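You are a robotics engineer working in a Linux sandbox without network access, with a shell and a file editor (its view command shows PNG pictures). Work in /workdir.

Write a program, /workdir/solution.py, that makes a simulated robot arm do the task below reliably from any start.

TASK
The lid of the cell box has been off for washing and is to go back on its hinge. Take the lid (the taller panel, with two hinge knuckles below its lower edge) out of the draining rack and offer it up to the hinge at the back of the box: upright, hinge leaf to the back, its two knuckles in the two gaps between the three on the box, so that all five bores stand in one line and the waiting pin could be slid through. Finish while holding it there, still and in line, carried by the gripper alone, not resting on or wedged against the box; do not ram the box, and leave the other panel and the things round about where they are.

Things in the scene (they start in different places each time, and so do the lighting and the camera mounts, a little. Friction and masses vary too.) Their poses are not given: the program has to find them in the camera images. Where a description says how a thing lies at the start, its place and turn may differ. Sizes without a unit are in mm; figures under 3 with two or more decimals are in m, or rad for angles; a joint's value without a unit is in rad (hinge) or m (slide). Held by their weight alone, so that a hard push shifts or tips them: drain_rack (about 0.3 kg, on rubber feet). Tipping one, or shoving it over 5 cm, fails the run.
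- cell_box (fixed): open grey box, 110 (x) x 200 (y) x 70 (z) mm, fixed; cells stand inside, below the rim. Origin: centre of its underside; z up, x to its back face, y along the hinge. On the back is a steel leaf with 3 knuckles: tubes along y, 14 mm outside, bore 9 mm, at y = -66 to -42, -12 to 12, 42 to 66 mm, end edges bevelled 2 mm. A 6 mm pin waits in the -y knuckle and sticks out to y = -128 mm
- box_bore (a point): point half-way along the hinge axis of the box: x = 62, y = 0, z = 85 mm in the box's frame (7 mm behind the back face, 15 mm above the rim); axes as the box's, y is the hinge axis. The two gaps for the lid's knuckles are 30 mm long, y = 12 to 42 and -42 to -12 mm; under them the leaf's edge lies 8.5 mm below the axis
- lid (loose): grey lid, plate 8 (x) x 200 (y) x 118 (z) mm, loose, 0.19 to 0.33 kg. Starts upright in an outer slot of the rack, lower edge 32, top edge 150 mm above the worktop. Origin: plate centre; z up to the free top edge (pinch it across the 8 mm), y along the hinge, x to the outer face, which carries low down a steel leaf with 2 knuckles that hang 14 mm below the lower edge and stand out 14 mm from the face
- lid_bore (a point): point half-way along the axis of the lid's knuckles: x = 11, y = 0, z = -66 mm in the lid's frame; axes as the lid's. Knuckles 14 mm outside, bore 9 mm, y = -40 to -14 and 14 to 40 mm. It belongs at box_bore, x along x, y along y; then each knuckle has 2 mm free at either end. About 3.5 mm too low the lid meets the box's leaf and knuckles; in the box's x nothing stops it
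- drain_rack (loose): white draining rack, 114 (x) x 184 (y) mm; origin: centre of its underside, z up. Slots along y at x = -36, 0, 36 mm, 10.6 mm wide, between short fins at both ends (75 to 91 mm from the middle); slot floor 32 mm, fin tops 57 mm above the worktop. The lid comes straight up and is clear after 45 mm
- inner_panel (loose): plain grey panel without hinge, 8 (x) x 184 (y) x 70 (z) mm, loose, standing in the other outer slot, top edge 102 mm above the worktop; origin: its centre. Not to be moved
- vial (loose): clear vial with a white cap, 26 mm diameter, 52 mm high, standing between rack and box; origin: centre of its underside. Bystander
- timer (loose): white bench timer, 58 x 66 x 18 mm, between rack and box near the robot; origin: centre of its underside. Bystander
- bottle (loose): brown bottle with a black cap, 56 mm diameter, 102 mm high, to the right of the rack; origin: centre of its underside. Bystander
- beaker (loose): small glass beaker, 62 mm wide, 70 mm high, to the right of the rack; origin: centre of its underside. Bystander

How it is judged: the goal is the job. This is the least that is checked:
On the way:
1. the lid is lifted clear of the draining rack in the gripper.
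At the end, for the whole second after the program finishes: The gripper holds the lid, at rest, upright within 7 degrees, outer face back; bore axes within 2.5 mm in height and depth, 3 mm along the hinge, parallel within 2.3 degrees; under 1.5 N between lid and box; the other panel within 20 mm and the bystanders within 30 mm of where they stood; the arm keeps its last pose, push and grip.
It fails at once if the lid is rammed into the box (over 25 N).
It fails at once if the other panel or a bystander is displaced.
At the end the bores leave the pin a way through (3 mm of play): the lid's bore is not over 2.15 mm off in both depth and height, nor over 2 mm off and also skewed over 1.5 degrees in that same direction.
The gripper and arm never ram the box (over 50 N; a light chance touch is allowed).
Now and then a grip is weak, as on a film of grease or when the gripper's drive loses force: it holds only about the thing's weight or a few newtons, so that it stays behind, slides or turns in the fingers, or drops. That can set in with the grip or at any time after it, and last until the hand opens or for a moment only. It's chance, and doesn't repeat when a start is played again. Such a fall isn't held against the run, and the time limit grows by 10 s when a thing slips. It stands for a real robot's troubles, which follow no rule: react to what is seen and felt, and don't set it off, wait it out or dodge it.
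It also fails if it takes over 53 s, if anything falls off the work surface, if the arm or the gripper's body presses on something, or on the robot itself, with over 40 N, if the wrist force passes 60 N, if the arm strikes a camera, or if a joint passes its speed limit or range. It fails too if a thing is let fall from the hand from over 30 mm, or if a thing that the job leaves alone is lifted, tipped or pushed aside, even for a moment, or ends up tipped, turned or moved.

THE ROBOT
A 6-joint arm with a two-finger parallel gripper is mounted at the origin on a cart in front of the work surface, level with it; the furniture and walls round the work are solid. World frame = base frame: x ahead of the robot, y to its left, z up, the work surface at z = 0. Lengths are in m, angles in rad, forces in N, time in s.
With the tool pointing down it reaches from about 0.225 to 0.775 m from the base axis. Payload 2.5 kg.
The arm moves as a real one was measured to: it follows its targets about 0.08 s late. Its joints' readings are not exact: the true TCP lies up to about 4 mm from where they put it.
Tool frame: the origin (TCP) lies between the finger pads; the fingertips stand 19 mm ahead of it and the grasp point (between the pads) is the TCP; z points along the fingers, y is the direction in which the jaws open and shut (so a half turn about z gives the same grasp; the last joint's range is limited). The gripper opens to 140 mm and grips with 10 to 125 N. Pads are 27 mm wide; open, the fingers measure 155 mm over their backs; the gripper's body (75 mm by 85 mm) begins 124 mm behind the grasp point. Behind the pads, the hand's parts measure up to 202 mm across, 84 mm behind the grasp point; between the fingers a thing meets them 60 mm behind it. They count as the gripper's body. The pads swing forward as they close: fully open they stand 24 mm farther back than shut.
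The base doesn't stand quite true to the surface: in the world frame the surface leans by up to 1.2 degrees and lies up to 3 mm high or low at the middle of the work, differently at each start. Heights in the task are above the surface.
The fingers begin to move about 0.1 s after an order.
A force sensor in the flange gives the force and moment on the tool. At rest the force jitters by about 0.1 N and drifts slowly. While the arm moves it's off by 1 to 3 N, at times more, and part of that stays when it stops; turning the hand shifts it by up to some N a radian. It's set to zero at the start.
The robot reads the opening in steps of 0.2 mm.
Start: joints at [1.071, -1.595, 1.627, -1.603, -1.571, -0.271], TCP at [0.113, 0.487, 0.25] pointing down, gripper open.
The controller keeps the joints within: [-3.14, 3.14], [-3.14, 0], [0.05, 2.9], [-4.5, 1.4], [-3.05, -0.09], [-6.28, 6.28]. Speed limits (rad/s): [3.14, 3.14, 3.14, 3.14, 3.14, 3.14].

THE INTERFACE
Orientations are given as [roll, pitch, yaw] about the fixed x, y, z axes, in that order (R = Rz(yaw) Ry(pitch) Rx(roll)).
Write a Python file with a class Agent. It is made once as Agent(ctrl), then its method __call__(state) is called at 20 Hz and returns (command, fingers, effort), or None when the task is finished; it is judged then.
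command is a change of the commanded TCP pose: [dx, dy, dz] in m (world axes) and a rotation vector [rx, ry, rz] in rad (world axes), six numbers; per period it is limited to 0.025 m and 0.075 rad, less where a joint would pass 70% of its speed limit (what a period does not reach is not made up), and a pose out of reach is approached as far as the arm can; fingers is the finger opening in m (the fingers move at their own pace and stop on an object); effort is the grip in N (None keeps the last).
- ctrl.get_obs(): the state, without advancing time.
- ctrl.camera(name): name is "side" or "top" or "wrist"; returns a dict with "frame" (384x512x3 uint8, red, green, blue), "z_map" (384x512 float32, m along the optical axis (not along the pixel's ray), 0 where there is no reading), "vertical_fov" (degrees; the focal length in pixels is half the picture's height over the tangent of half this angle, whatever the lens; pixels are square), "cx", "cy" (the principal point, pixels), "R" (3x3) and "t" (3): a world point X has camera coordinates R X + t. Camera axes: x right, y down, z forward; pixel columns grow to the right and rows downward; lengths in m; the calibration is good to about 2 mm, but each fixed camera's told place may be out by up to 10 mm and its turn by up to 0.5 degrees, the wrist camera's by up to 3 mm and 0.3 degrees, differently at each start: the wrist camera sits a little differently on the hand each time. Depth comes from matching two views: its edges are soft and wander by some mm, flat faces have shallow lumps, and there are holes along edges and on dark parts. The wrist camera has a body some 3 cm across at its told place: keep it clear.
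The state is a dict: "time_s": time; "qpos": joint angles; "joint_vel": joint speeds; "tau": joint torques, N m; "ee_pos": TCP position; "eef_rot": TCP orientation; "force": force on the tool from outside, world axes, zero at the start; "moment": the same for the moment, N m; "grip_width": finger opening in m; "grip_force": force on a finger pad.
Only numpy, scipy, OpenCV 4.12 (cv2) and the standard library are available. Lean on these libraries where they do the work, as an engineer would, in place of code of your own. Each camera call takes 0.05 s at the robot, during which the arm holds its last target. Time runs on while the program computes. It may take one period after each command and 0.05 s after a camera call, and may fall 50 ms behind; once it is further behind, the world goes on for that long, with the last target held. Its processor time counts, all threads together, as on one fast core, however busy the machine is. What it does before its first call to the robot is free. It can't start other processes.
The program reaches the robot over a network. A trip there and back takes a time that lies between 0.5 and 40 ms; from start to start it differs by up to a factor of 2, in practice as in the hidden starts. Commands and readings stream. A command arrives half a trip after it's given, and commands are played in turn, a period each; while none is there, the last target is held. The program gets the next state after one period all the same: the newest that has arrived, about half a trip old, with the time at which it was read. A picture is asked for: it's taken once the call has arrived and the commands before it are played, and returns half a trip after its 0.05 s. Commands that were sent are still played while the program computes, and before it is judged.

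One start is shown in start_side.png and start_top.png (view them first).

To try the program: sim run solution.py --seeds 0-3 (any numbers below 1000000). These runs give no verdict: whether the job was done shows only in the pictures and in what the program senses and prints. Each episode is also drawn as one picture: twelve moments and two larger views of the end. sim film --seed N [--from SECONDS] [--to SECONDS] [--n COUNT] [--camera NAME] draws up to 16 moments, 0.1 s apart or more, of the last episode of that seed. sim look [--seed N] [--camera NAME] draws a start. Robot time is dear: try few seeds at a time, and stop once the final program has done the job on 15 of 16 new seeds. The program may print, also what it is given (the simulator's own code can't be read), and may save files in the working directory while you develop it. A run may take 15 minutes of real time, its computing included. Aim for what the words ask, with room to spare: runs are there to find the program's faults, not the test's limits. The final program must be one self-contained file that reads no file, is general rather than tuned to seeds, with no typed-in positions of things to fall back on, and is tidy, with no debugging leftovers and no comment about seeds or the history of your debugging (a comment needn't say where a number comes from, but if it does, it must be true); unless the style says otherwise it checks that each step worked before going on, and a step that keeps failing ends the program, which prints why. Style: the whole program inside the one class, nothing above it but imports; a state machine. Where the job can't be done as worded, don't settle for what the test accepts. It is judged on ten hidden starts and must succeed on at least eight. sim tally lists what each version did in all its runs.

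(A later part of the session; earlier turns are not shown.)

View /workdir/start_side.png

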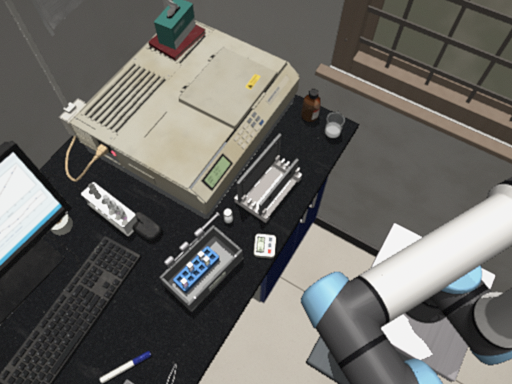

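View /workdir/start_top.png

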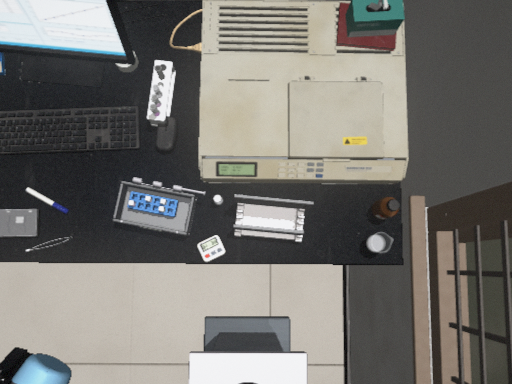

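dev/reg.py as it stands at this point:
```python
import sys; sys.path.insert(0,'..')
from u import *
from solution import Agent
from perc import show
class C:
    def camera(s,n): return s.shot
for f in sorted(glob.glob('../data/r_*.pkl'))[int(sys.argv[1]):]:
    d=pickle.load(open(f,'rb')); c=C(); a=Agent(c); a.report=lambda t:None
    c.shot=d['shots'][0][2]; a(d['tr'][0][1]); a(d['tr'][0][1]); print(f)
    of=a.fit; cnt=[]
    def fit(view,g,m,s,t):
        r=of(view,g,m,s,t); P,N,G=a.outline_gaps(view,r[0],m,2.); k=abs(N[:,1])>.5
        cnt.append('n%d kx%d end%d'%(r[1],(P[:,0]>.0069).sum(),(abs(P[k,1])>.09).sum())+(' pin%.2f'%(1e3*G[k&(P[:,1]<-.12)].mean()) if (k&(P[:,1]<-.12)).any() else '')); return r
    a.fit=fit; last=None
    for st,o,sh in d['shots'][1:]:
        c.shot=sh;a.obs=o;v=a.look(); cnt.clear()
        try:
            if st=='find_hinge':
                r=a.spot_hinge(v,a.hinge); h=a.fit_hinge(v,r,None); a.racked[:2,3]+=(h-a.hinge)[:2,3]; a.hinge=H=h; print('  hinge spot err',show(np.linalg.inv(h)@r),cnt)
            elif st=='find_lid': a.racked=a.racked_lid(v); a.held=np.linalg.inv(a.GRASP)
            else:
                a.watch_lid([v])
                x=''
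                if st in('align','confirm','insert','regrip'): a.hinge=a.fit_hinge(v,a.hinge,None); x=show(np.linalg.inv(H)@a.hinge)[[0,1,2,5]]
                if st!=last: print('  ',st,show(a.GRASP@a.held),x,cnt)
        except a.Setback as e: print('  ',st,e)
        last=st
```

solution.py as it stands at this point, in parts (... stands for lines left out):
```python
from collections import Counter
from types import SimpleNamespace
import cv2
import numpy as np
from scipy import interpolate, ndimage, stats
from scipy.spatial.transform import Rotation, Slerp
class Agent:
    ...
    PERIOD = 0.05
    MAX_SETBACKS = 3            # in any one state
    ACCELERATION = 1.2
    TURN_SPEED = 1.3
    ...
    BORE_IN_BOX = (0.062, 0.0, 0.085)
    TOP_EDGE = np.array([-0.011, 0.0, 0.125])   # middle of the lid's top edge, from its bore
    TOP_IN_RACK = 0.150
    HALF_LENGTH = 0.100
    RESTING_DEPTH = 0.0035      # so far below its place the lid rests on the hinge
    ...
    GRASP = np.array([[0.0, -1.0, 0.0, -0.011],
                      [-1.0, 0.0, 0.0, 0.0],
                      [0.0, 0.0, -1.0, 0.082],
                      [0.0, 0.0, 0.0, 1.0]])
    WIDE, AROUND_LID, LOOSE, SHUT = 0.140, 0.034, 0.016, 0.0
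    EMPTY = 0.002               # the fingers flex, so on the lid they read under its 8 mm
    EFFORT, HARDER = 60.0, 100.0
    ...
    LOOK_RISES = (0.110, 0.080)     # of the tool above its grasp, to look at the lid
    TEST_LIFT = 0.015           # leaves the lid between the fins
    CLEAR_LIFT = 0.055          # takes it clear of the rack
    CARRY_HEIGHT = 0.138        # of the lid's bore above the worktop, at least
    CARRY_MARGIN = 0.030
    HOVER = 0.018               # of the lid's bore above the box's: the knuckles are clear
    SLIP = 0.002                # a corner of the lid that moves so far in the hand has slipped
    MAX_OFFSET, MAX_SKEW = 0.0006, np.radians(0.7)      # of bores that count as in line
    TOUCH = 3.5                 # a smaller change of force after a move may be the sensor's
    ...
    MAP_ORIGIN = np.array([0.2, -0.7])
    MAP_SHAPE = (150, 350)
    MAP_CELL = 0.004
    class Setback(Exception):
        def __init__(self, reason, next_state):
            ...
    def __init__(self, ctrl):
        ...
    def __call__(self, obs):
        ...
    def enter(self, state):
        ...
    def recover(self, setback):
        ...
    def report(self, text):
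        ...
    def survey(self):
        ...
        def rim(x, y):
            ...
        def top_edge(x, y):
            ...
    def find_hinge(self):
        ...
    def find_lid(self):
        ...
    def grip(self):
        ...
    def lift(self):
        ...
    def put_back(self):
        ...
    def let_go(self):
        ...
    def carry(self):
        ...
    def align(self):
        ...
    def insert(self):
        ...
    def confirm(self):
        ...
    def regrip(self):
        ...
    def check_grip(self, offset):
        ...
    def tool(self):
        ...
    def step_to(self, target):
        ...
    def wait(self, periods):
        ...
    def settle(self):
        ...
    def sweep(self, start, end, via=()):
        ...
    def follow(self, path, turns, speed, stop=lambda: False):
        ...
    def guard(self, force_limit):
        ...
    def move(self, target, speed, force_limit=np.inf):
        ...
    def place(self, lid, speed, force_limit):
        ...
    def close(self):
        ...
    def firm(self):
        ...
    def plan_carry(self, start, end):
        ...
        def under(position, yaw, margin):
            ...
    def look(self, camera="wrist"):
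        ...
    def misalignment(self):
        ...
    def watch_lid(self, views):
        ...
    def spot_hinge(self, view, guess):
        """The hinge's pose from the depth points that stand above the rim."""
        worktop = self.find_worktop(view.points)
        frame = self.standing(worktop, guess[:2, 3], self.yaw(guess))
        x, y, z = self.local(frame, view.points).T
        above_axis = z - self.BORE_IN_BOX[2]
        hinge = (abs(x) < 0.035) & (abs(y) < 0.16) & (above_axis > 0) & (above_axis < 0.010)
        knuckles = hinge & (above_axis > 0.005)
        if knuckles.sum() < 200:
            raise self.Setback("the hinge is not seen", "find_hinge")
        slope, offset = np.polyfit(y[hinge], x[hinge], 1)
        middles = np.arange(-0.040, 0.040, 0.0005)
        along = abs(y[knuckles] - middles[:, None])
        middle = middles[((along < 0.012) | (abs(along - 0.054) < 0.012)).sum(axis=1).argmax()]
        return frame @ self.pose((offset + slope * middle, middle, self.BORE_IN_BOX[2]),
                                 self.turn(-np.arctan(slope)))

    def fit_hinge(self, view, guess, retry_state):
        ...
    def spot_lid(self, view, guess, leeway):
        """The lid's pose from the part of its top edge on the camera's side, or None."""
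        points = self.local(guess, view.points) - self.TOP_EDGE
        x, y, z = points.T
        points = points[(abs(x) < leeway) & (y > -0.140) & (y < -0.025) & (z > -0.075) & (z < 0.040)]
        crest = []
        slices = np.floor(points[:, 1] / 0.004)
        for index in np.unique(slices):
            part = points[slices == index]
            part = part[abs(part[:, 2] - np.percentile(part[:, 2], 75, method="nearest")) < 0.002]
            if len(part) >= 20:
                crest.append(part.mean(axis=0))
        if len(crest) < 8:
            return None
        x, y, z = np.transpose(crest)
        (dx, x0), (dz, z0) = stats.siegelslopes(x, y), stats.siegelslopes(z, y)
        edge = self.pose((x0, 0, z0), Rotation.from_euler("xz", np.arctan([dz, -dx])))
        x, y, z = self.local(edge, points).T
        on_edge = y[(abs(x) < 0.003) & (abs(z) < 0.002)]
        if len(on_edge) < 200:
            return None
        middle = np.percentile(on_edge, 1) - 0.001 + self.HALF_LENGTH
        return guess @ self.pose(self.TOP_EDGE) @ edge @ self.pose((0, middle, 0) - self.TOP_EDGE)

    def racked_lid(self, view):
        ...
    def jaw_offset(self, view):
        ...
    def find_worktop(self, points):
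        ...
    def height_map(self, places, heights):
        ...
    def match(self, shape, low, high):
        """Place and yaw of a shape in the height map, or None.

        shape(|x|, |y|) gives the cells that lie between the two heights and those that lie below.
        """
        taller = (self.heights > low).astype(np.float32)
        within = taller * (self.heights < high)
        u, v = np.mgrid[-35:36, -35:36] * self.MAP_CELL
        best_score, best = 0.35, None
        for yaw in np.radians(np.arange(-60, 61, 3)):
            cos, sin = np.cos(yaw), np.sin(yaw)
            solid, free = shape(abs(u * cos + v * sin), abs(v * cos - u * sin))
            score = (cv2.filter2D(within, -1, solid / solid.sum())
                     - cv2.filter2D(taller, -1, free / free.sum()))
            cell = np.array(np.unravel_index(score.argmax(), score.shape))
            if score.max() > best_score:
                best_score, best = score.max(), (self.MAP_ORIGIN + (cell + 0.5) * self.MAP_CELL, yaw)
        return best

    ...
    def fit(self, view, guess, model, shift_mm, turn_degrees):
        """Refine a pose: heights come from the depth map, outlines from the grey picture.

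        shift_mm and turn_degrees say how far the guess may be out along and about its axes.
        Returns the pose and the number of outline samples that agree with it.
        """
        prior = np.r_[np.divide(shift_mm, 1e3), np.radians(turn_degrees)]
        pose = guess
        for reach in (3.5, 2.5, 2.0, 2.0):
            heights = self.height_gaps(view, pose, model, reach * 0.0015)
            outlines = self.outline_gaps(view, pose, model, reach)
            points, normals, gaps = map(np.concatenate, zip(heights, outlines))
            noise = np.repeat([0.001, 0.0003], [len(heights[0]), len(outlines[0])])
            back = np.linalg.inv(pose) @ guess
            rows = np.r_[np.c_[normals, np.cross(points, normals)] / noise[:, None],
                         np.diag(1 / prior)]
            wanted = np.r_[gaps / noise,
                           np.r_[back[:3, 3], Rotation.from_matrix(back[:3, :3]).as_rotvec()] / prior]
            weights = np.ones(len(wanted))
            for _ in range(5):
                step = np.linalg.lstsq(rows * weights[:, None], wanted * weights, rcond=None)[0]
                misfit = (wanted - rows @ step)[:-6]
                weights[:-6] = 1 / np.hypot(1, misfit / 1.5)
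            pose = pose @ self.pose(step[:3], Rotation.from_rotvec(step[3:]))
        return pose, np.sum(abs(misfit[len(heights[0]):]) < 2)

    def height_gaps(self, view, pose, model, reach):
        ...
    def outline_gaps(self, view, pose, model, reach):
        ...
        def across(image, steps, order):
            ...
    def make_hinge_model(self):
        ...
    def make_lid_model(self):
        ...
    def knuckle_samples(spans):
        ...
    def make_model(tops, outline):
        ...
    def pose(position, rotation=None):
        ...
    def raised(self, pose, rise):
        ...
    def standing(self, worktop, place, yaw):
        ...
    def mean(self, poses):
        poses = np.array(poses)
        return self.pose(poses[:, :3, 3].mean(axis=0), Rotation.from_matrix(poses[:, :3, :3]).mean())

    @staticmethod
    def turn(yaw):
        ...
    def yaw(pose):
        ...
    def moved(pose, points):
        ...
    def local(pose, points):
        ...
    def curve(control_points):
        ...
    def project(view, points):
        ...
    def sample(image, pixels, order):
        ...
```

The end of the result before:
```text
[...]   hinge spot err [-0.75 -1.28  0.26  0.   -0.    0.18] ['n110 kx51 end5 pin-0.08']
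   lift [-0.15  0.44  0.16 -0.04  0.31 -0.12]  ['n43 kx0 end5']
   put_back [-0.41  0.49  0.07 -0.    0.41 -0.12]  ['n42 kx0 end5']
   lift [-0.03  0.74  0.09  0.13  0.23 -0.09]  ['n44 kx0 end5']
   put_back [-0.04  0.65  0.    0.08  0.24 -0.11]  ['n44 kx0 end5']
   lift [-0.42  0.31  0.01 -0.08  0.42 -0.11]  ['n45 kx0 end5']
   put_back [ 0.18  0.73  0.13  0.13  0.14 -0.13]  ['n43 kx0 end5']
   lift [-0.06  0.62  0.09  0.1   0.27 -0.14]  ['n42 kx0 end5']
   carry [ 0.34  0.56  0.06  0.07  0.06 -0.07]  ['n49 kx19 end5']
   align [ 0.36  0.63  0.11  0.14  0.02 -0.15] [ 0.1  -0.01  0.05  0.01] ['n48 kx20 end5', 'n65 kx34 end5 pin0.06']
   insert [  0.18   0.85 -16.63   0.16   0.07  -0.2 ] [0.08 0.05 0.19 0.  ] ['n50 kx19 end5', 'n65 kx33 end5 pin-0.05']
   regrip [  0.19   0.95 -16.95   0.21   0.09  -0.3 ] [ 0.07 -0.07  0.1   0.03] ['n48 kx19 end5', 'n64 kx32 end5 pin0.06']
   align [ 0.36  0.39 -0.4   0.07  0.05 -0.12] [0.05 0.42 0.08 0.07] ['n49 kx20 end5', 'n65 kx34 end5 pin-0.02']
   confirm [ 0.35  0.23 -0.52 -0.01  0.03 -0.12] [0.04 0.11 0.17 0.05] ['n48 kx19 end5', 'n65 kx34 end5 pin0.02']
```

```bash
cd /workdir; python3 - <<'E'
s=open('solution.py').read()
def span(a,b,new):
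    global s
    i=s.index(a); j=s.index(b,i); s=s[:i]+new+s[j:]
span("        slope, offset = np.polyfit","        return frame @ self.pose((offset",'''        middles = np.arange(-0.040, 0.040, 0.0005)
        along = abs(y[knuckles] - middles[:, None])
        covered = ((along < 0.012) | (abs(along - 0.054) < 0.012)).sum(axis=1)
        middle = middles[covered > 0.9 * covered.max()].mean()
        hinge &= (y > middle - 0.120) & (y < middle + 0.066)
        slope, offset = stats.siegelslopes(x[hinge][::5], y[hinge][::5])
''')
open('solution.py','w').write(s)
E
cd dev; python3 reg.py 0 | grep spot; cd ..; awk 'length>100{print FILENAME": "FNR": "length}' solution.py; sed -n 1,440p solution.py
```

```text
  hinge spot err [-0.05 -1.17  0.1   0.   -0.    0.01] ['n109 kx51 end5 pin0.01']
  hinge spot err [-0.63 -0.72  0.55 -0.01 -0.   -0.31] ['n110 kx51 end5 pin-0.34']
  hinge spot err [-0.72 -0.68  0.01 -0.   -0.    0.47] ['n114 kx51 end5 pin-0.08']
  hinge spot err [-0.44 -0.96  0.43  0.   -0.   -0.03] ['n113 kx51 end5 pin-0.14']
  hinge spot err [-0.64 -0.76  0.52  0.   -0.    0.24] ['n108 kx51 end5 pin-0.59']
  hinge spot err [-0.53 -1.05  0.16 -0.    0.    0.19] ['n113 kx51 end5 pin0.05']
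  hinge spot err [ 0.58 -1.1  -0.03 -0.   -0.   -0.09] ['n113 kx51 end5 pin0.03']
  hinge spot err [-1.7  -0.88  0.38  0.   -0.    0.62] ['n116 kx51 end5 pin-0.08']
  hinge spot err [-1.05 -1.01  0.52  0.   -0.   -0.05] ['n115 kx51 end5 pin-0.25']
  hinge spot err [-0.87 -0.78  0.26  0.   -0.    0.52] ['n110 kx51 end5 pin-0.08']
solution.py: 309: 101
solution.py: 338: 102
solution.py: 460: 101
solution.py: 542: 101
solution.py: 564: 102
solution.py: 678: 101
from collections import Counter
from types import SimpleNamespace

import cv2
import numpy as np
from scipy import interpolate, ndimage, stats
from scipy.spatial.transform import Rotation, Slerp


class Agent:
    """Takes the lid out of the rack and holds it in line with the hinge of the box.

    A state machine. Each state is a generator that yields one command a period and returns
    the name of the next state, or raises a Setback that names the state to recover in.

    Poses are 4x4 matrices. Those of the hinge and the lid have their origin at the bore and
    the axes given in the task, so the job is done when the two are equal. Both are measured
    in the same wrist pictures, which cancels the errors of the joints and the camera mount.
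    """

    PERIOD = 0.05
    MAX_SETBACKS = 3            # in any one state
    ACCELERATION = 1.2
    TURN_SPEED = 1.3

    # The parts.
    BORE_IN_BOX = (0.062, 0.0, 0.085)
    TOP_EDGE = np.array([-0.011, 0.0, 0.125])   # middle of the lid's top edge, from its bore
    TOP_IN_RACK = 0.150
    HALF_LENGTH = 0.100
    RESTING_DEPTH = 0.0035      # so far below its place the lid rests on the hinge

    # The grip: the tool's pose in the lid's frame. It pinches the middle of the plate 43 mm
    # below the top edge, with the camera on the side of the knuckles.
    GRASP = np.array([[0.0, -1.0, 0.0, -0.011],
                      [-1.0, 0.0, 0.0, 0.0],
                      [0.0, 0.0, -1.0, 0.082],
                      [0.0, 0.0, 0.0, 1.0]])
    WIDE, AROUND_LID, LOOSE, SHUT = 0.140, 0.034, 0.016, 0.0
    EMPTY = 0.002               # the fingers flex, so on the lid they read under its 8 mm
    EFFORT, HARDER = 60.0, 100.0

    # Heights and margins.
    LOOK_RISES = (0.110, 0.080)     # of the tool above its grasp, to look at the lid
    TEST_LIFT = 0.015           # leaves the lid between the fins
    CLEAR_LIFT = 0.055          # takes it clear of the rack
    CARRY_HEIGHT = 0.138        # of the lid's bore above the worktop, at least
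    CARRY_MARGIN = 0.030
    HOVER = 0.018               # of the lid's bore above the box's: the knuckles are clear
    SLIP = 0.002                # a corner of the lid that moves so far in the hand has slipped
    MAX_OFFSET, MAX_SKEW = 0.0006, np.radians(0.7)      # of bores that count as in line
    TOUCH = 3.5                 # a smaller change of force after a move may be the sensor's

    # The height map made from the top camera.
    MAP_ORIGIN = np.array([0.2, -0.7])
    MAP_SHAPE = (150, 350)
    MAP_CELL = 0.004

    class Setback(Exception):
        def __init__(self, reason, next_state):
            super().__init__(reason)
            self.next_state = next_state

    def __init__(self, ctrl):
        cv2.setNumThreads(1)
        self.ctrl = ctrl
        self.states = {state.__name__: state for state in (
            self.survey, self.find_hinge, self.find_lid, self.grip, self.lift, self.put_back,
            self.let_go, self.carry, self.align, self.insert, self.confirm, self.regrip)}
        self.hinge_model = self.make_hinge_model()
        self.lid_model = self.make_lid_model()
        self.setbacks = Counter()
        self.obs = None
        self.aim = None             # where the commands given so far put the tool
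        self.opening, self.effort = self.WIDE, self.EFFORT
        self.heights = None         # height map of the things on the worktop
        self.map_error = np.zeros(2)
        self.hinge = None           # pose of the box's bore
        self.racked = None          # pose of the lid in the rack
        self.held = None            # pose of the lid in the tool's frame
        self.grasp = self.GRASP     # the grip, corrected for the camera's mount
        self.slips = 0              # since the fingers last closed
        self.hanging_force = None   # force reading with the lid hanging free over the hinge
        self.enter("survey")

    def __call__(self, obs):
        self.obs = obs
        if self.aim is None:
            self.aim = self.tool()
        while self.state is not None:
            try:
                return next(self.running), self.opening, self.effort
            except StopIteration as finished:
                self.enter(finished.value)
            except self.Setback as setback:
                self.recover(setback)
        return None

    def enter(self, state):
        self.state = state
        self.running = self.states[state]() if state else None

    def recover(self, setback):
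        self.setbacks[self.state] += 1
        if setback.next_state is None or self.setbacks[self.state] > self.MAX_SETBACKS:
            self.report(f"giving up: {setback}")
            self.enter(None)
        else:
            self.report(f"{setback}; going to {setback.next_state}")
            self.enter(setback.next_state)

    def report(self, text):
        print(f"{self.obs['time_s']:.1f} s, {self.state}: {text}")

    # ------------------------------------------------------------------ states

    def survey(self):
        """Find the box and the lid roughly, with the top camera."""
        yield from self.wait(1)
        points = self.look("top").points
        points = points[(points[:, 0] > self.MAP_ORIGIN[0]) & (np.hypot(*points.T[:2]) < 0.8)]
        worktop = self.find_worktop(points)
        self.heights = self.height_map(points[:, :2], self.local(worktop, points)[:, 2])

        def rim(x, y):
            outside = np.maximum(x - 0.055, y - self.HALF_LENGTH)
            return abs(outside + 0.002) < 0.005, (outside > 0.012) & (outside < 0.025)

        def top_edge(x, y):
            outside = np.maximum(x - 0.004, y - self.HALF_LENGTH)
            return outside < 0.001, (outside > 0.009) & (outside < 0.024)

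        box, lid = self.match(rim, 0.045, 0.100), self.match(top_edge, 0.120, 0.170)
        if box is None or lid is None:
            raise self.Setback(f"the {'box' if box is None else 'lid'} is not seen", "survey")
        self.hinge = self.standing(worktop, *box) @ self.pose(self.BORE_IN_BOX)
        self.racked = self.standing(worktop, *lid) @ self.pose(
            np.array([0, 0, self.TOP_IN_RACK]) - self.TOP_EDGE)
        return "find_hinge"

    def find_hinge(self):
        """Measure the hinge with the open hand about where it will hold the lid."""
        rough = self.hinge
        yield from self.move(rough @ self.GRASP, 0.3)
        view = self.look()
        hinge = self.fit_hinge(view, self.spot_hinge(view, rough), "find_hinge")
        self.map_error = (hinge - rough)[:2, 3]
        self.hinge = hinge
        self.racked[:2, 3] += self.map_error
        return "find_lid"

    def find_lid(self):
        """Measure the lid in the rack, from above and then from closer."""
        self.opening, self.effort = self.AROUND_LID, self.EFFORT
        for rise in self.LOOK_RISES:
            target = self.raised(self.racked, rise) @ self.GRASP
            corner = np.r_[self.aim[:2, 3], max(self.aim[2, 3], target[2, 3])]
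            yield from self.follow(*self.sweep(self.aim, target, [corner] * 3), 0.3)
            view = self.look()
            self.racked = self.racked_lid(view)
        self.grasp = self.GRASP @ self.pose((0, -self.jaw_offset(view), 0))
        return "grip"

    def grip(self):
        """Come down round the top edge and pinch it."""
        if not (yield from self.move(self.racked @ self.grasp, 0.07, force_limit=10)):
            raise self.Setback("the fingers met something on the way down", "let_go")
        if not (yield from self.close()):
            raise self.Setback("the fingers have no firm hold on the lid", "let_go")
        return "lift"

    def lift(self):
        """Lift the lid a little and see that it comes along."""
        if not (yield from self.place(self.raised(self.racked, self.TEST_LIFT), 0.04, 12)):
            raise self.Setback("the lid is caught or the grip gave", "put_back")
        if self.watch_lid([self.look()]) or not self.firm():
            raise self.Setback("the grip is weak", "put_back")
        return "carry"

    def put_back(self):
        """Stand the lid in its slot again, to grip it afresh."""
        self.watch_lid([self.look()])
        height = self.local(self.racked, (self.tool() @ self.held)[:3, 3])[2]
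        if height > 0.001:
            yield from self.move(self.aim @ self.pose((0, 0, height - 0.001)), 0.02, force_limit=5)
        return "let_go"

    def let_go(self):
        """Open the hand and draw it straight back."""
        self.opening = self.AROUND_LID
        yield from self.wait(8)
        if self.aim[2, 3] < self.racked[2, 3] + self.TOP_EDGE[2] + 0.030:
            yield from self.move(self.aim @ self.pose((0, 0, -0.070)), 0.15)
        return "find_lid"

    def carry(self):
        """Lift the lid clear of the rack and take it over the hinge, above what stands between."""
        start = self.raised(self.racked, self.CARRY_HEIGHT - self.TOP_IN_RACK + self.TOP_EDGE[2])
        end = self.raised(self.hinge, self.CARRY_HEIGHT - self.BORE_IN_BOX[2])
        via, extra = self.plan_carry(start, end)
        start = self.raised(start, extra) @ self.grasp
        end = self.raised(end, extra) @ np.linalg.inv(self.held)
        path, turns = self.sweep(start, end, [np.r_[via, start[2, 3]]] * 2)

        # Straight up until the lid is clear; the rest of the rise blends into the way across.
        clear = self.raised(self.racked, self.CLEAR_LIFT) @ self.grasp
        gone = np.linalg.norm(path - path[0], axis=1, keepdims=True)
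        path += (clear - start)[:3, 3] * np.exp(-gone / 0.020)
        path = np.r_[[self.aim[:3, 3]], path]
        turns = Rotation.concatenate([Rotation.from_matrix(self.aim[:3, :3]), turns])
        if not (yield from self.follow(path, turns, 0.4, self.guard(15))):
            raise self.Setback("the lid met something on the way", None)
        self.watch_lid([self.look()])
        return "align"

    def align(self):
        """Hold the lid's knuckles just above the gaps and measure what is left to correct."""
        for speed in (0.06, 0.02, 0.02):
            yield from self.place(self.raised(self.hinge, self.HOVER), speed, force_limit=6)
            offset, _ = self.misalignment()
            self.check_grip(offset)
            if np.hypot(*offset[:2]) < 0.0012 and abs(offset[2] - self.HOVER) < 0.003:
                self.hanging_force = self.obs["force"].copy()
                return "insert"
        raise self.Setback("the lid does not come over the gaps", "align")

    def insert(self):
        """Lower the knuckles into the gaps, slowly enough to stop at a touch."""
        if not (yield from self.place(self.hinge, 0.010, force_limit=5)):
            offset, _ = self.misalignment()
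            self.check_grip(offset)
            raise self.Setback("the way in was interrupted by a touch or a slip", "align")
        return "confirm"

    def confirm(self):
        """Trim the pose until the bores are seen in line twice running, the lid hanging free."""
        seen_before = False
        for _ in range(8):
            offset, skew = self.misalignment()
            self.check_grip(offset)
            if np.linalg.norm(self.obs["force"] - self.hanging_force) > self.TOUCH:
                raise self.Setback("the lid touches the box", "align")
            in_line = abs(offset).max() < self.MAX_OFFSET and skew < self.MAX_SKEW
            if in_line and seen_before:
                self.report(f"bores in line, off by {np.round(offset * 1e3, 1)} mm "
                            f"and {np.degrees(skew):.1f} degrees")
                return None
            if in_line:
                yield from self.wait(6)
            else:
                yield from self.place(self.hinge, 0.010, force_limit=5)
            seen_before = in_line
        raise self.Setback("the lid does not stay in line", "regrip")

    def regrip(self):
        """Rest the lid on the hinge and grip it afresh, the fingers keeping it upright."""
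        resting = self.raised(self.hinge, -self.RESTING_DEPTH)
        yield from self.place(resting, 0.010, force_limit=5)
        offset, _ = self.misalignment()
        if np.hypot(*offset[:2]) > 0.003 or offset[2] > 0:
            raise self.Setback("the lid does not sit on the hinge", "align")
        self.opening = self.LOOSE
        yield from self.wait(8)
        if not (yield from self.move(resting @ self.grasp, 0.04, force_limit=8)):
            raise self.Setback("the fingers do not slide down the lid", "regrip")
        if not (yield from self.close()):
            raise self.Setback("the fingers have no firm hold on the lid", "regrip")
        yield from self.move(self.aim @ self.pose((0, 0, -self.HOVER)), 0.03, force_limit=12)
        return "align"

    def check_grip(self, offset):
        """Over the hinge: a lid that keeps slipping, or has slid onto it, needs a fresh grip."""
        if self.slips > 1 or offset[2] < 0.001 - self.RESTING_DEPTH or not self.firm():
            raise self.Setback("the grip is weak", "regrip")

    # ------------------------------------------------------------------ arm and hand

    def tool(self):
        return self.pose(self.obs["ee_pos"], Rotation.from_euler("xyz", self.obs["eef_rot"]))

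    def step_to(self, target):
        turn = Rotation.from_matrix(target[:3, :3] @ self.aim[:3, :3].T)
        command = np.r_[(target - self.aim)[:3, 3], turn.as_rotvec()]
        self.aim = target
        return command

    def wait(self, periods):
        for _ in range(periods):
            yield np.zeros(6)

    def settle(self):
        """Wait for the arm to come to rest, and count further moves from where it did."""
        yield from self.wait(3)
        for _ in range(12):
            before = self.tool()
            yield from self.wait(1)
            if abs(self.tool() - before)[:3, 3].max() < 5e-5:
                break
        self.aim = self.tool()

    def sweep(self, start, end, via=()):
        """Positions along a Bezier curve from one pose to another, and the orientations there."""
        path = self.curve([start[:3, 3], *via, end[:3, 3]])
        shares = np.linspace(0, 1, len(path))[:, None]
        # The yaw is not wrapped, so the hand's turns never add up in the last joint.
        yaw = np.array([0, 0, self.yaw(end) - self.yaw(start)])
        first, last = Rotation.from_matrix([start[:3, :3], end[:3, :3]])
        tilt = ((Rotation.from_rotvec(yaw) * first).inv() * last).as_rotvec()
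        return path, Rotation.from_rotvec(shares * yaw) * first * Rotation.from_rotvec(shares * tilt)

    def follow(self, path, turns, speed, stop=lambda: False):
        """Take the tool along a path and come to rest. False if stop() ended it early."""
        lengths = np.linalg.norm(np.diff(path, axis=0), axis=1)
        angles = (turns[:-1].inv() * turns[1:]).magnitude()
        times = np.r_[0, np.cumsum(np.maximum(lengths / speed, angles / self.TURN_SPEED) + 1e-9)]
        ramp = min(speed / self.ACCELERATION, np.sqrt(lengths.sum() / self.ACCELERATION))
        pace = np.convolve(np.ones(int(times[-1] / self.PERIOD) + 1),
                           np.ones(int(ramp / self.PERIOD) + 2))
        moments = np.minimum(np.cumsum(pace) / pace.sum(), 1) * times[-1]
        completed = True
        for position, turn in zip(interpolate.make_interp_spline(times, path, k=1)(moments),
                                  Slerp(times, turns)(moments)):
            yield self.step_to(self.pose(position, turn))
            if stop():
                completed = False
                yield self.step_to(self.tool())
                break
        yield from self.settle()
        return completed

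    def guard(self, force_limit):
        """A test for whether the force on the tool has changed by more than the limit."""
        force = self.obs["force"].copy()
        return lambda: np.linalg.norm(self.obs["force"] - force) > force_limit

    def move(self, target, speed, force_limit=np.inf):
        """Move the tool straight to a pose. False if a force stopped it."""
        return (yield from self.follow(*self.sweep(self.aim, target), speed, self.guard(force_limit)))

    def place(self, lid, speed, force_limit):
        """Bring the held lid straight to a pose. False if it met something or the grip gave."""
        pushed, was_firm = self.guard(force_limit), self.firm()
        return (yield from self.follow(*self.sweep(self.aim, lid @ np.linalg.inv(self.held)), speed,
                                       lambda: pushed() or (was_firm and not self.firm())))

    def close(self):
        """Shut the fingers. True if they then press firmly on something as thick as the lid."""
        self.opening, self.effort = self.SHUT, self.EFFORT
        self.held, self.slips = np.linalg.inv(self.grasp), 0
        yield from self.wait(3)
        for _ in range(16):
            yield from self.wait(1)
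            if self.firm():
                break
        yield from self.settle()
        return self.firm()

    def firm(self):
        return (self.EMPTY < self.obs["grip_width"] < 0.010
                and self.obs["grip_force"] > self.EFFORT / 2)

    def plan_carry(self, start, end):
        """Of a few bowed paths choose the lowest: its control point, and the extra height."""
        cells = np.argwhere(self.heights > self.CARRY_HEIGHT - self.CARRY_MARGIN)
        tall = np.c_[self.MAP_ORIGIN + (cells + 0.5) * self.MAP_CELL + self.map_error,
                     self.heights[tuple(cells.T)]]

        def under(position, yaw, margin):
            x, y, _ = abs(self.local(self.pose(np.r_[position, 0], self.turn(yaw)), tall)
                          - self.TOP_EDGE).T
            return (x < margin) & (y < self.HALF_LENGTH + margin)

        a, b = start[:2, 3], end[:2, 3]
        tall = tall[~under(a, self.yaw(start), 0.025)]      # the lid itself
        across = np.array([a[1] - b[1], b[0] - a[0]]) / np.linalg.norm(b - a)
        plans = []
        for bow in (0.0, 0.04, -0.04, 0.08, -0.08):
            via = (a + b) / 2 + bow * across
            path = self.curve([a, via, via, b])
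            yaws = np.linspace(self.yaw(start), self.yaw(end), len(path))
            top = max(tall[under(position, yaw, 0.035), 2].max(initial=0)
                      for position, yaw in zip(path, yaws))
            plans.append((via, max(top + self.CARRY_MARGIN - self.CARRY_HEIGHT, 0)))
        return min(plans, key=lambda plan: plan[1])

    # ------------------------------------------------------------------ measuring

    def look(self, camera="wrist"):
        shot = self.ctrl.camera(camera)
        depth = shot["z_map"]
        focal = depth.shape[0] / 2 / np.tan(np.radians(shot["vertical_fov"]) / 2)
        centre = np.array([shot["cx"], shot["cy"]])
        to_camera = self.pose(shot["t"], Rotation.from_matrix(shot["R"]))
        v, u = np.nonzero(depth)
        rays = np.c_[(np.c_[u, v] - centre) / focal, np.ones(len(u))]
        return SimpleNamespace(
            grey=cv2.cvtColor(shot["frame"], cv2.COLOR_RGB2GRAY).astype(np.float32),
            depth=depth, focal=focal, centre=centre, to_camera=to_camera,
            points=self.local(to_camera, rays * depth[v, u, None]))

    def misalignment(self):
        """Measure lid and hinge together: offset of the lid's bore, and skew of its axis."""
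        views = [self.look(), self.look()]
        self.watch_lid(views)
        self.hinge = self.mean([self.fit_hinge(view, self.hinge, "align") for view in views])
        lid = np.linalg.inv(self.hinge) @ self.tool() @ self.held
        return lid[:3, 3], np.arcsin(np.hypot(lid[0, 1], lid[2, 1]))

    def watch_lid(self, views):
        """Measure the lid's pose in the hand. True if it has slipped, and then grip harder."""
        tool = self.tool()
        found = []
        for view in views:
            lid = self.spot_lid(view, tool @ np.linalg.inv(self.grasp), 0.008)
            if lid is None and self.obs["grip_width"] < self.EMPTY:
                raise self.Setback("the lid has left the hand", "let_go")
            if lid is None:
                raise self.Setback("the lid is not seen in the hand",
                                   "let_go" if self.state in ("lift", "put_back") else "align")
            lid, _ = self.fit(view, lid, self.lid_model, (3, 3, 3), (1, 0.5, 0.5))
            found.append(np.linalg.inv(tool) @ lid)
        before, self.held = self.held, self.mean(found)
        corners = [[*self.TOP_EDGE + (0, end * self.HALF_LENGTH, 0), 1] for end in (-1, 1)]
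        slip = np.linalg.norm((corners @ (self.held - before).T)[:, [0, 2]], axis=1).max()
        if slip > self.SLIP:
            self.report(f"the lid slipped by {slip * 1e3:.1f} mm")
            self.slips += 1
            self.effort = self.HARDER
        return slip > self.SLIP

    def spot_hinge(self, view, guess):
        """The hinge's pose from the depth points that stand above the rim."""
        worktop = self.find_worktop(view.points)
        frame = self.standing(worktop, guess[:2, 3], self.yaw(guess))
        x, y, z = self.local(frame, view.points).T
        above_axis = z - self.BORE_IN_BOX[2]
        hinge = (abs(x) < 0.035) & (abs(y) < 0.16) & (above_axis > 0) & (above_axis < 0.010)
        knuckles = hinge & (above_axis > 0.005)
        if knuckles.sum() < 200:
            raise self.Setback("the hinge is not seen", "find_hinge")
```

```bash
cd /workdir; python3 - <<'E'
s=open('solution.py').read()
def rep(a,b):
    global s
    assert s.count(a)==1,a
    s=s.replace(a,b)
rep('''        """Trim the pose until the bores are seen in line twice running, the lid hanging free."""
        seen_before = False
''','''        """Trim the pose until the lid is seen in line twice running, hanging free and still."""
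        last_height = np.inf
''')
rep("            if in_line and seen_before:\n","            if in_line and abs(offset[2] - last_height) < self.CREEP:\n")
rep("            seen_before = in_line\n","            last_height = offset[2] if in_line else np.inf\n")
rep("    TOUCH = 3.5 ","    CREEP = 0.0004              # a lid that sinks so far between two looks is not still\n    TOUCH = 3.5 ")
rep('''        shot = self.ctrl.camera(camera)
''','''        shot = self.ctrl.camera(camera)
        self.obs = self.ctrl.get_obs()
''')
rep('''        return path, Rotation.from_rotvec(shares * yaw) * first * Rotation.from_rotvec(shares * tilt)
''','''        turns = Rotation.from_rotvec(shares * yaw) * first * Rotation.from_rotvec(shares * tilt)
        return path, turns
''')
rep('''        return (yield from self.follow(*self.sweep(self.aim, target), speed, self.guard(force_limit)))
''','''        path, turns = self.sweep(self.aim, target)
        return (yield from self.follow(path, turns, speed, self.guard(force_limit)))
''')
rep('''        pushed, was_firm = self.guard(force_limit), self.firm()
        return (yield from self.follow(*self.sweep(self.aim, lid @ np.linalg.inv(self.held)), speed,
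''','''        path, turns = self.sweep(self.aim, lid @ np.linalg.inv(self.held))
        pushed, was_firm = self.guard(force_limit), self.firm()
        return (yield from self.follow(path, turns, speed,
''')
rep("        points = points[(abs(x) < leeway) & (y > -0.140) & (y < -0.025) & (z > -0.075) & (z < 0.040)]\n","        points = points[(abs(x) < leeway) & (y > -0.140) & (y < -0.025)\n                        & (z > -0.075) & (z < 0.040)]\n")
rep("                best_score, best = score.max(), (self.MAP_ORIGIN + (cell + 0.5) * self.MAP_CELL, yaw)\n","                best_score = score.max()\n                best = self.MAP_ORIGIN + (cell + 0.5) * self.MAP_CELL, yaw\n")
rep('''            wanted = np.r_[gaps / noise,
                           np.r_[back[:3, 3], Rotation.from_matrix(back[:3, :3]).as_rotvec()] / prior]
''','''            wanted = np.r_[gaps / noise, back / prior]
''')
rep("            back = np.linalg.inv(pose) @ guess\n","            back = np.linalg.inv(pose) @ guess\n            back = np.r_[back[:3, 3], Rotation.from_matrix(back[:3, :3]).as_rotvec()]\n")
rep("        return self.pose(poses[:, :3, 3].mean(axis=0), Rotation.from_matrix(poses[:, :3, :3]).mean())\n","        return self.pose(poses[:, :3, 3].mean(axis=0),\n                         Rotation.from_matrix(poses[:, :3, :3]).mean())\n")
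rep("self.TEST_LIFT), 0.04, 12)):","self.TEST_LIFT), 0.04, 12)):")
open('solution.py','w').write(s)
E
awk 'length>100' solution.py; sim run solution.py --seeds 100-107
```

```text
seed 100: ran (16.07 s, 0.64 s of it while the program computed)
  peaks (forces smoothed over 0.04 s; joint_speed as a share of its limit): {'wrist_N': 4.39, 'joint_speed': 0.35}
  printed:
    14.8 s, confirm: bores in line, off by [ 0.2 -0.2 -0.1] mm and 0.2 degrees
seed 101: ran (16.77 s, 0.6 s of it while the program computed)
  peaks (forces smoothed over 0.04 s; joint_speed as a share of its limit): {'wrist_N': 4.59, 'joint_speed': 0.33}
  printed:
    15.5 s, confirm: bores in line, off by [ 0.  -0.1  0. ] mm and 0.1 degrees
seed 102: ran (16.49 s, 0.61 s of it while the program computed)
  peaks (forces smoothed over 0.04 s; joint_speed as a share of its limit): {'wrist_N': 3.89, 'joint_speed': 0.34}
  printed:
    15.2 s, confirm: bores in line, off by [-0.1 -0.1  0. ] mm and 0.1 degrees
seed 103: ran (16.82 s, 0.62 s of it while the program computed)
  peaks (forces smoothed over 0.04 s; joint_speed as a share of its limit): {'wrist_N': 4.1, 'joint_speed': 0.34}
  printed:
    12.4 s, insert: the lid slipped by 4.4 mm
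    12.4 s, insert: the way in was interrupted by a touch or a slip; going to align
    15.5 s, confirm: bores in line, off by [-0.1 -0.5 -0.2] mm and 0.2 degrees
seed 104: ran (15.92 s, 0.65 s of it while the program computed)
  peaks (forces smoothed over 0.04 s; joint_speed as a share of its limit): {'wrist_N': 3.92, 'joint_speed': 0.33}
  printed:
    14.6 s, confirm: bores in line, off by [-0.2  0.2  0.2] mm and 0.3 degrees
seed 105: ran (16.09 s, 0.67 s of it while the program computed)
  peaks (forces smoothed over 0.04 s; joint_speed as a share of its limit): {'wrist_N': 4.23, 'joint_speed': 0.34}
  printed:
    14.8 s, confirm: bores in line, off by [0.  0.1 0.1] mm and 0.2 degrees
seed 106: ran (15.36 s, 0.61 s of it while the program computed)
  peaks (forces smoothed over 0.04 s; joint_speed as a share of its limit): {'wrist_N': 3.92, 'joint_speed': 0.33}
  printed:
    14.1 s, confirm: bores in line, off by [ 0.3 -0.1  0.3] mm and 0.3 degrees
seed 107: ran (16.21 s, 0.66 s of it while the program computed)
  peaks (forces smoothed over 0.04 s; joint_speed as a share of its limit): {'wrist_N': 3.62, 'joint_speed': 0.34}
  printed:
    14.9 s, confirm: bores in line, off by [ 0.1 -0.5 -0. ] mm and 0.2 degrees
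seed 100 drawn, picture: /workdir/pics/film_28_100.png
seed 101 drawn, picture: /workdir/pics/film_28_101.png
seed 102 drawn, picture: /workdir/pics/film_28_102.png
seed 103 drawn, picture: /workdir/pics/film_28_103.png
seed 104 drawn, picture: /workdir/pics/film_28_104.png
seed 105 drawn, picture: /workdir/pics/film_28_105.png
seed 106 drawn, picture: /workdir/pics/film_28_106.png
seed 107 drawn, picture: /workdir/pics/film_28_107.png
8 run
```

```bash
cd /workdir; sim run solution.py --seeds 108-115; cat > dev/ends.py <<'E'
import cv2,glob,sys,numpy as np
W=[];T=[]
for s in range(int(sys.argv[1]),int(sys.argv[2])+1):
    f=sorted(glob.glob('/workdir/pics/film_*_%d.png'%s))[-1]; im=cv2.imread(f)
    w=cv2.resize(im[720:930,265:345],None,fx=3,fy=3,interpolation=cv2.INTER_CUBIC); cv2.putText(w,str(s),(5,20),0,.7,(0,255,255),2); W.append(w)
    t=cv2.resize(im[840:990,780:1080],None,fx=1.6,fy=1.6); cv2.putText(t,str(s),(5,20),0,.7,(0,0,255),2); T.append(t)
cv2.imwrite('/workdir/pics/a0.png',np.vstack([np.hstack(W[i:i+8]) for i in range(0,len(W),8)]))
cv2.imwrite('/workdir/pics/a1.png',np.vstack([np.hstack(T[i:i+4]) for i in range(0,len(W),4)]))
E
python3 dev/ends.py 100 115
```

View /workdir/pics/a0.png

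View /workdir/pics/a1.png

```text
seed 108: ran (15.72 s, 0.59 s of it while the program computed)
  peaks (forces smoothed over 0.04 s; joint_speed as a share of its limit): {'wrist_N': 3.74, 'joint_speed': 0.42}
  printed:
    14.4 s, confirm: bores in line, off by [ 0.1 -0.1 -0. ] mm and 0.1 degrees
seed 109: ran (17.19 s, 0.68 s of it while the program computed)
  peaks (forces smoothed over 0.04 s; joint_speed as a share of its limit): {'wrist_N': 4.03, 'joint_speed': 0.34}
  printed:
    15.9 s, confirm: bores in line, off by [ 0.  -0.1  0.2] mm and 0.0 degrees
seed 110: ran (15.52 s, 0.6 s of it while the program computed)
  peaks (forces smoothed over 0.04 s; joint_speed as a share of its limit): {'wrist_N': 4.64, 'joint_speed': 0.34}
  printed:
    14.2 s, confirm: bores in line, off by [ 0.1 -0.2 -0.1] mm and 0.0 degrees
seed 111: ran (16.83 s, 0.61 s of it while the program computed)
  peaks (forces smoothed over 0.04 s; joint_speed as a share of its limit): {'wrist_N': 3.87, 'joint_speed': 0.34}
  printed:
    15.5 s, confirm: bores in line, off by [-0.   0.   0.3] mm and 0.2 degrees
seed 112: ran (20.76 s, 0.57 s of it while the program computed)
  peaks (forces smoothed over 0.04 s; joint_speed as a share of its limit): {'wrist_N': 3.56, 'joint_speed': 0.34}
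  printed:
    8.8 s, lift: the lid is caught or the grip gave; going to put_back
    15.8 s, carry: the lid slipped by 4.8 mm
    19.5 s, confirm: bores in line, off by [ 0.1 -0.1  0. ] mm and 0.1 degrees
seed 113: ran (15.71 s, 0.69 s of it while the program computed)
  peaks (forces smoothed over 0.04 s; joint_speed as a share of its limit): {'wrist_N': 4.35, 'joint_speed': 0.34}
  printed:
    14.4 s, confirm: bores in line, off by [0. 0. 0.] mm and 0.1 degrees
seed 114: ran (16.6 s, 0.62 s of it while the program computed)
  peaks (forces smoothed over 0.04 s; joint_speed as a share of its limit): {'wrist_N': 4.04, 'joint_speed': 0.34}
  printed:
    11.7 s, carry: the lid slipped by 4.4 mm
    15.3 s, confirm: bores in line, off by [ 0.  -0.4 -0.1] mm and 0.1 degrees
seed 115: ran (16.62 s, 0.62 s of it while the program computed)
  peaks (forces smoothed over 0.04 s; joint_speed as a share of its limit): {'wrist_N': 4.5, 'joint_speed': 0.33}
  printed:
    15.3 s, confirm: bores in line, off by [ 0.2 -0.2  0. ] mm and 0.1 degrees
seed 108 drawn, picture: /workdir/pics/film_36_108.png
seed 109 drawn, picture: /workdir/pics/film_36_109.png
seed 110 drawn, picture: /workdir/pics/film_36_110.png
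seed 111 drawn, picture: /workdir/pics/film_36_111.png
seed 112 drawn, picture: /workdir/pics/film_36_112.png
seed 113 drawn, picture: /workdir/pics/film_36_113.png
seed 114 drawn, picture: /workdir/pics/film_36_114.png
seed 115 drawn, picture: /workdir/pics/film_36_115.png
8 run
```

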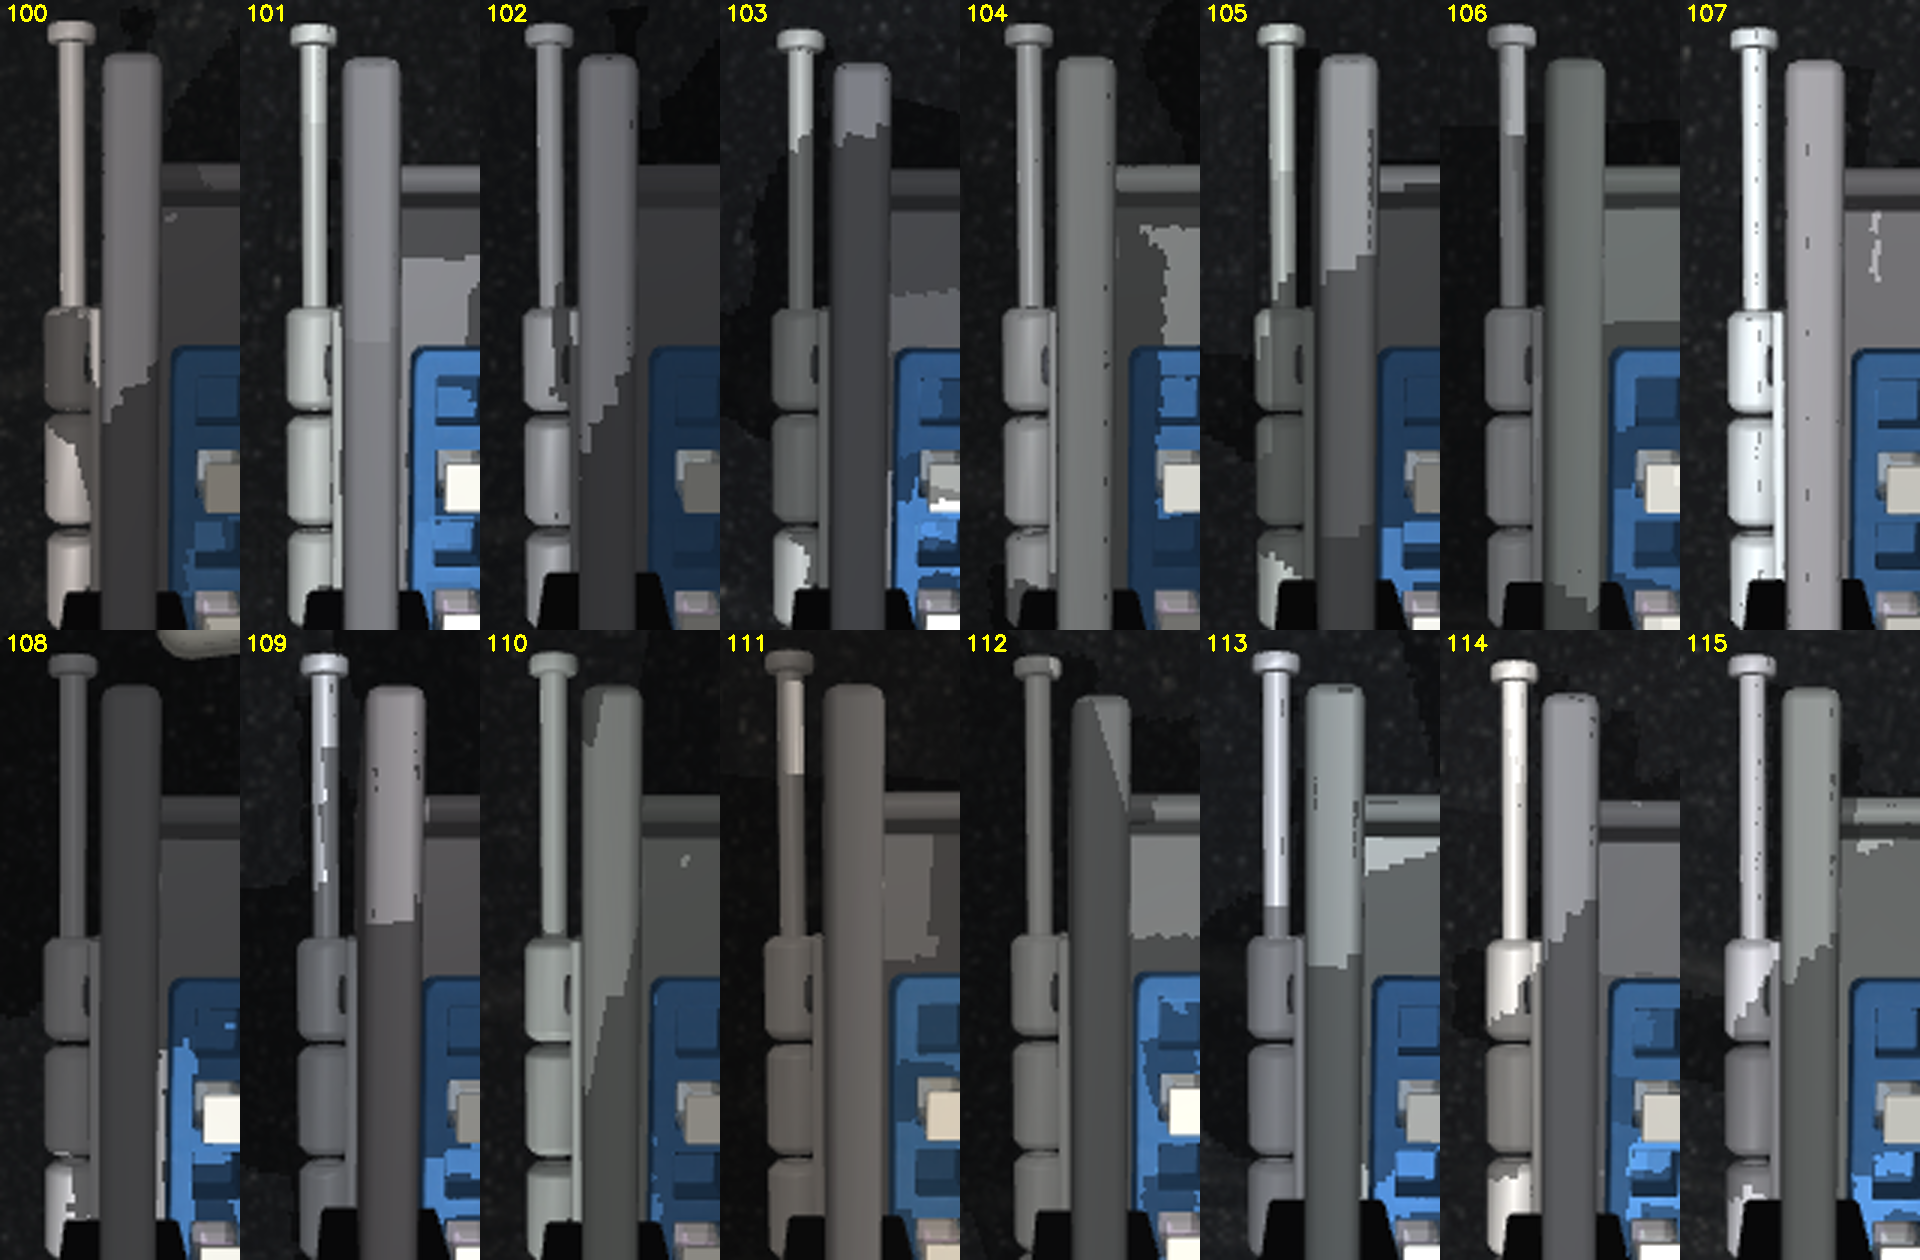

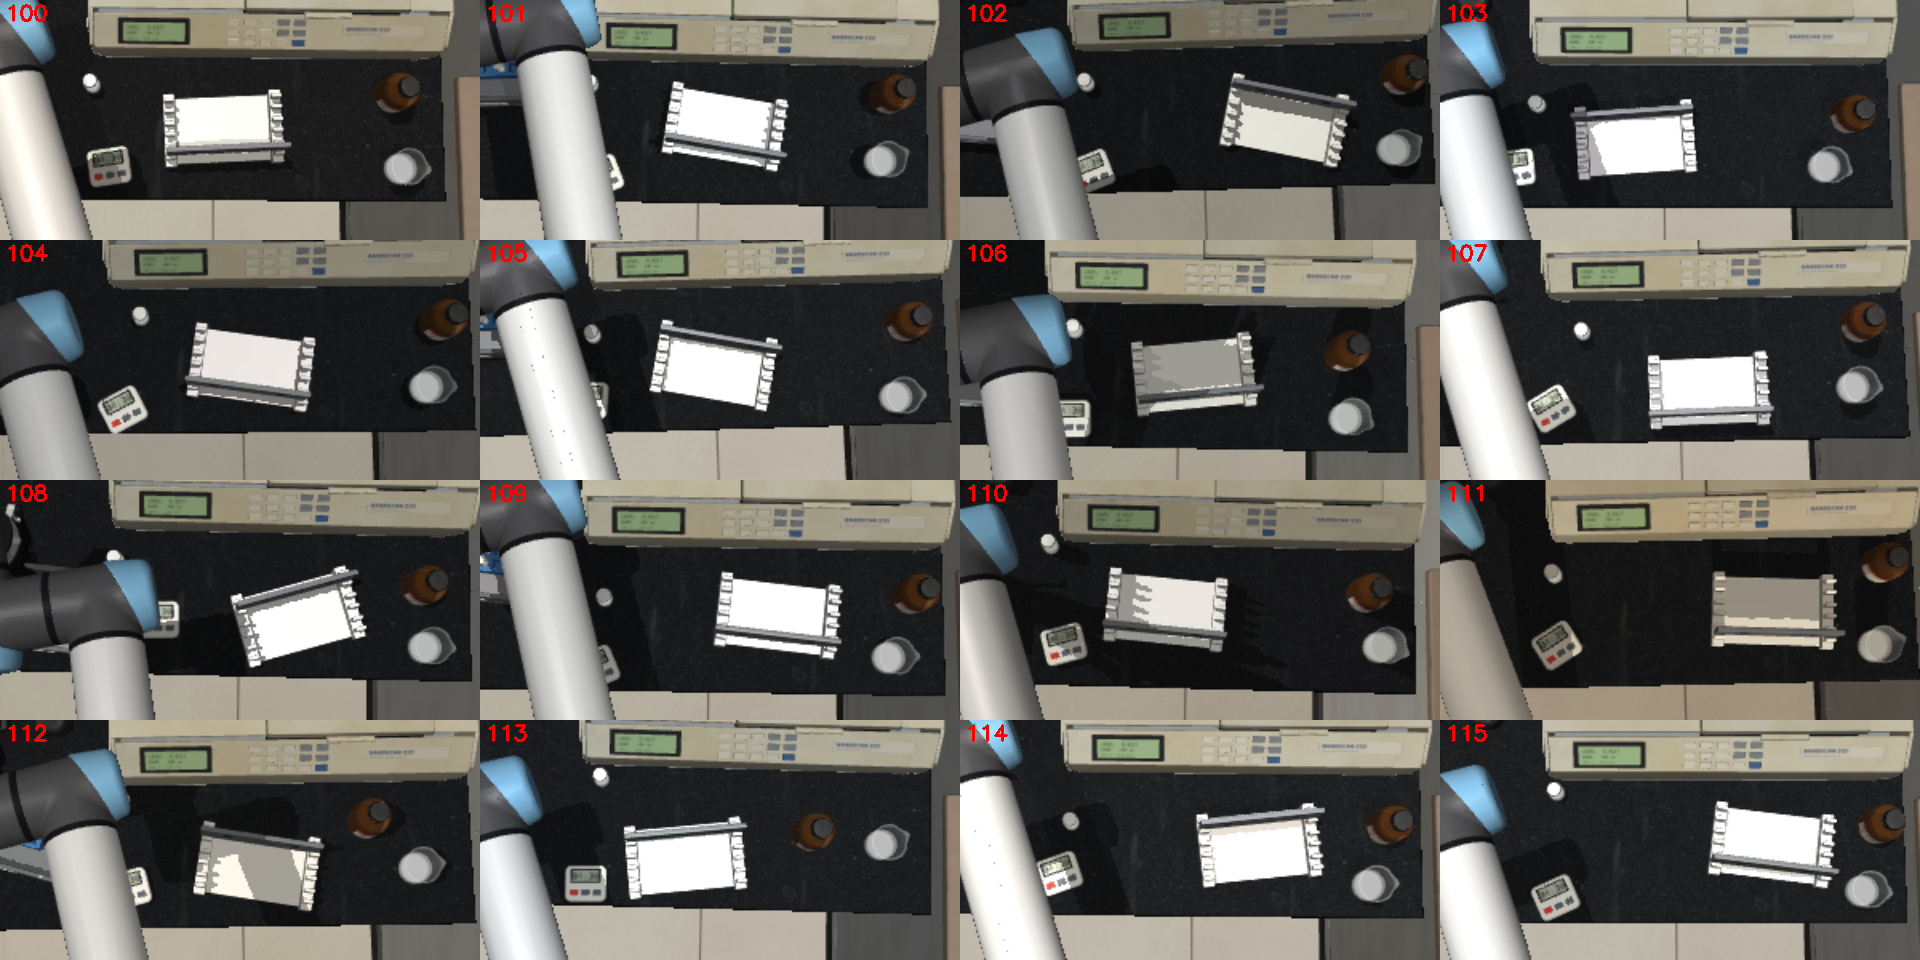

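```bash
cd /workdir; sim tally; grep -n -i -E "seed|debug|open\(|pickle" solution.py; grep -c "" solution.py; grep -n -E "^[a-zA-Z]" solution.py
```

```text
version 1, dev/p0.py: 4 runs, on seeds 0-3; peak wrist force 0 N, highest fall 0 mm, largest shift of a thing to be left alone 0 mm
version 2, dev/p1.py: 2 runs, on seeds 0-1; peak wrist force 2 N, highest fall 0 mm, largest shift of a thing to be left alone 0 mm
version 3, dev/p2.py: 2 runs, on seeds 1-2; peak wrist force 0 N, highest fall 0 mm, largest shift of a thing to be left alone 0 mm
version 4, dev/p2.py: 2 runs, on seeds 1-2; peak wrist force 5 N, highest fall 0 mm, largest shift of a thing to be left alone 1 mm
version 5, dev/run.py: 3 runs, on seeds 3-5; peak wrist force 7 N, highest fall 0 mm, largest shift of a thing to be left alone 0 mm
version 6, dev/run.py: 3 runs, on seeds 6-8; peak wrist force 5 N, highest fall 35 mm, largest shift of a thing to be left alone 0 mm
version 7, dev/run.py: 4 runs, on seeds 9-12; peak wrist force 5 N, highest fall 9 mm, largest shift of a thing to be left alone 0 mm
version 8, solution.py as it stands: 16 runs, on seeds 100-115; peak wrist force 5 N, highest fall 0 mm, largest shift of a thing to be left alone 0 mm
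714
1:from collections import Counter
2:from types import SimpleNamespace
4:import cv2
5:import numpy as np
6:from scipy import interpolate, ndimage, stats
7:from scipy.spatial.transform import Rotation, Slerp
10:class Agent:
```

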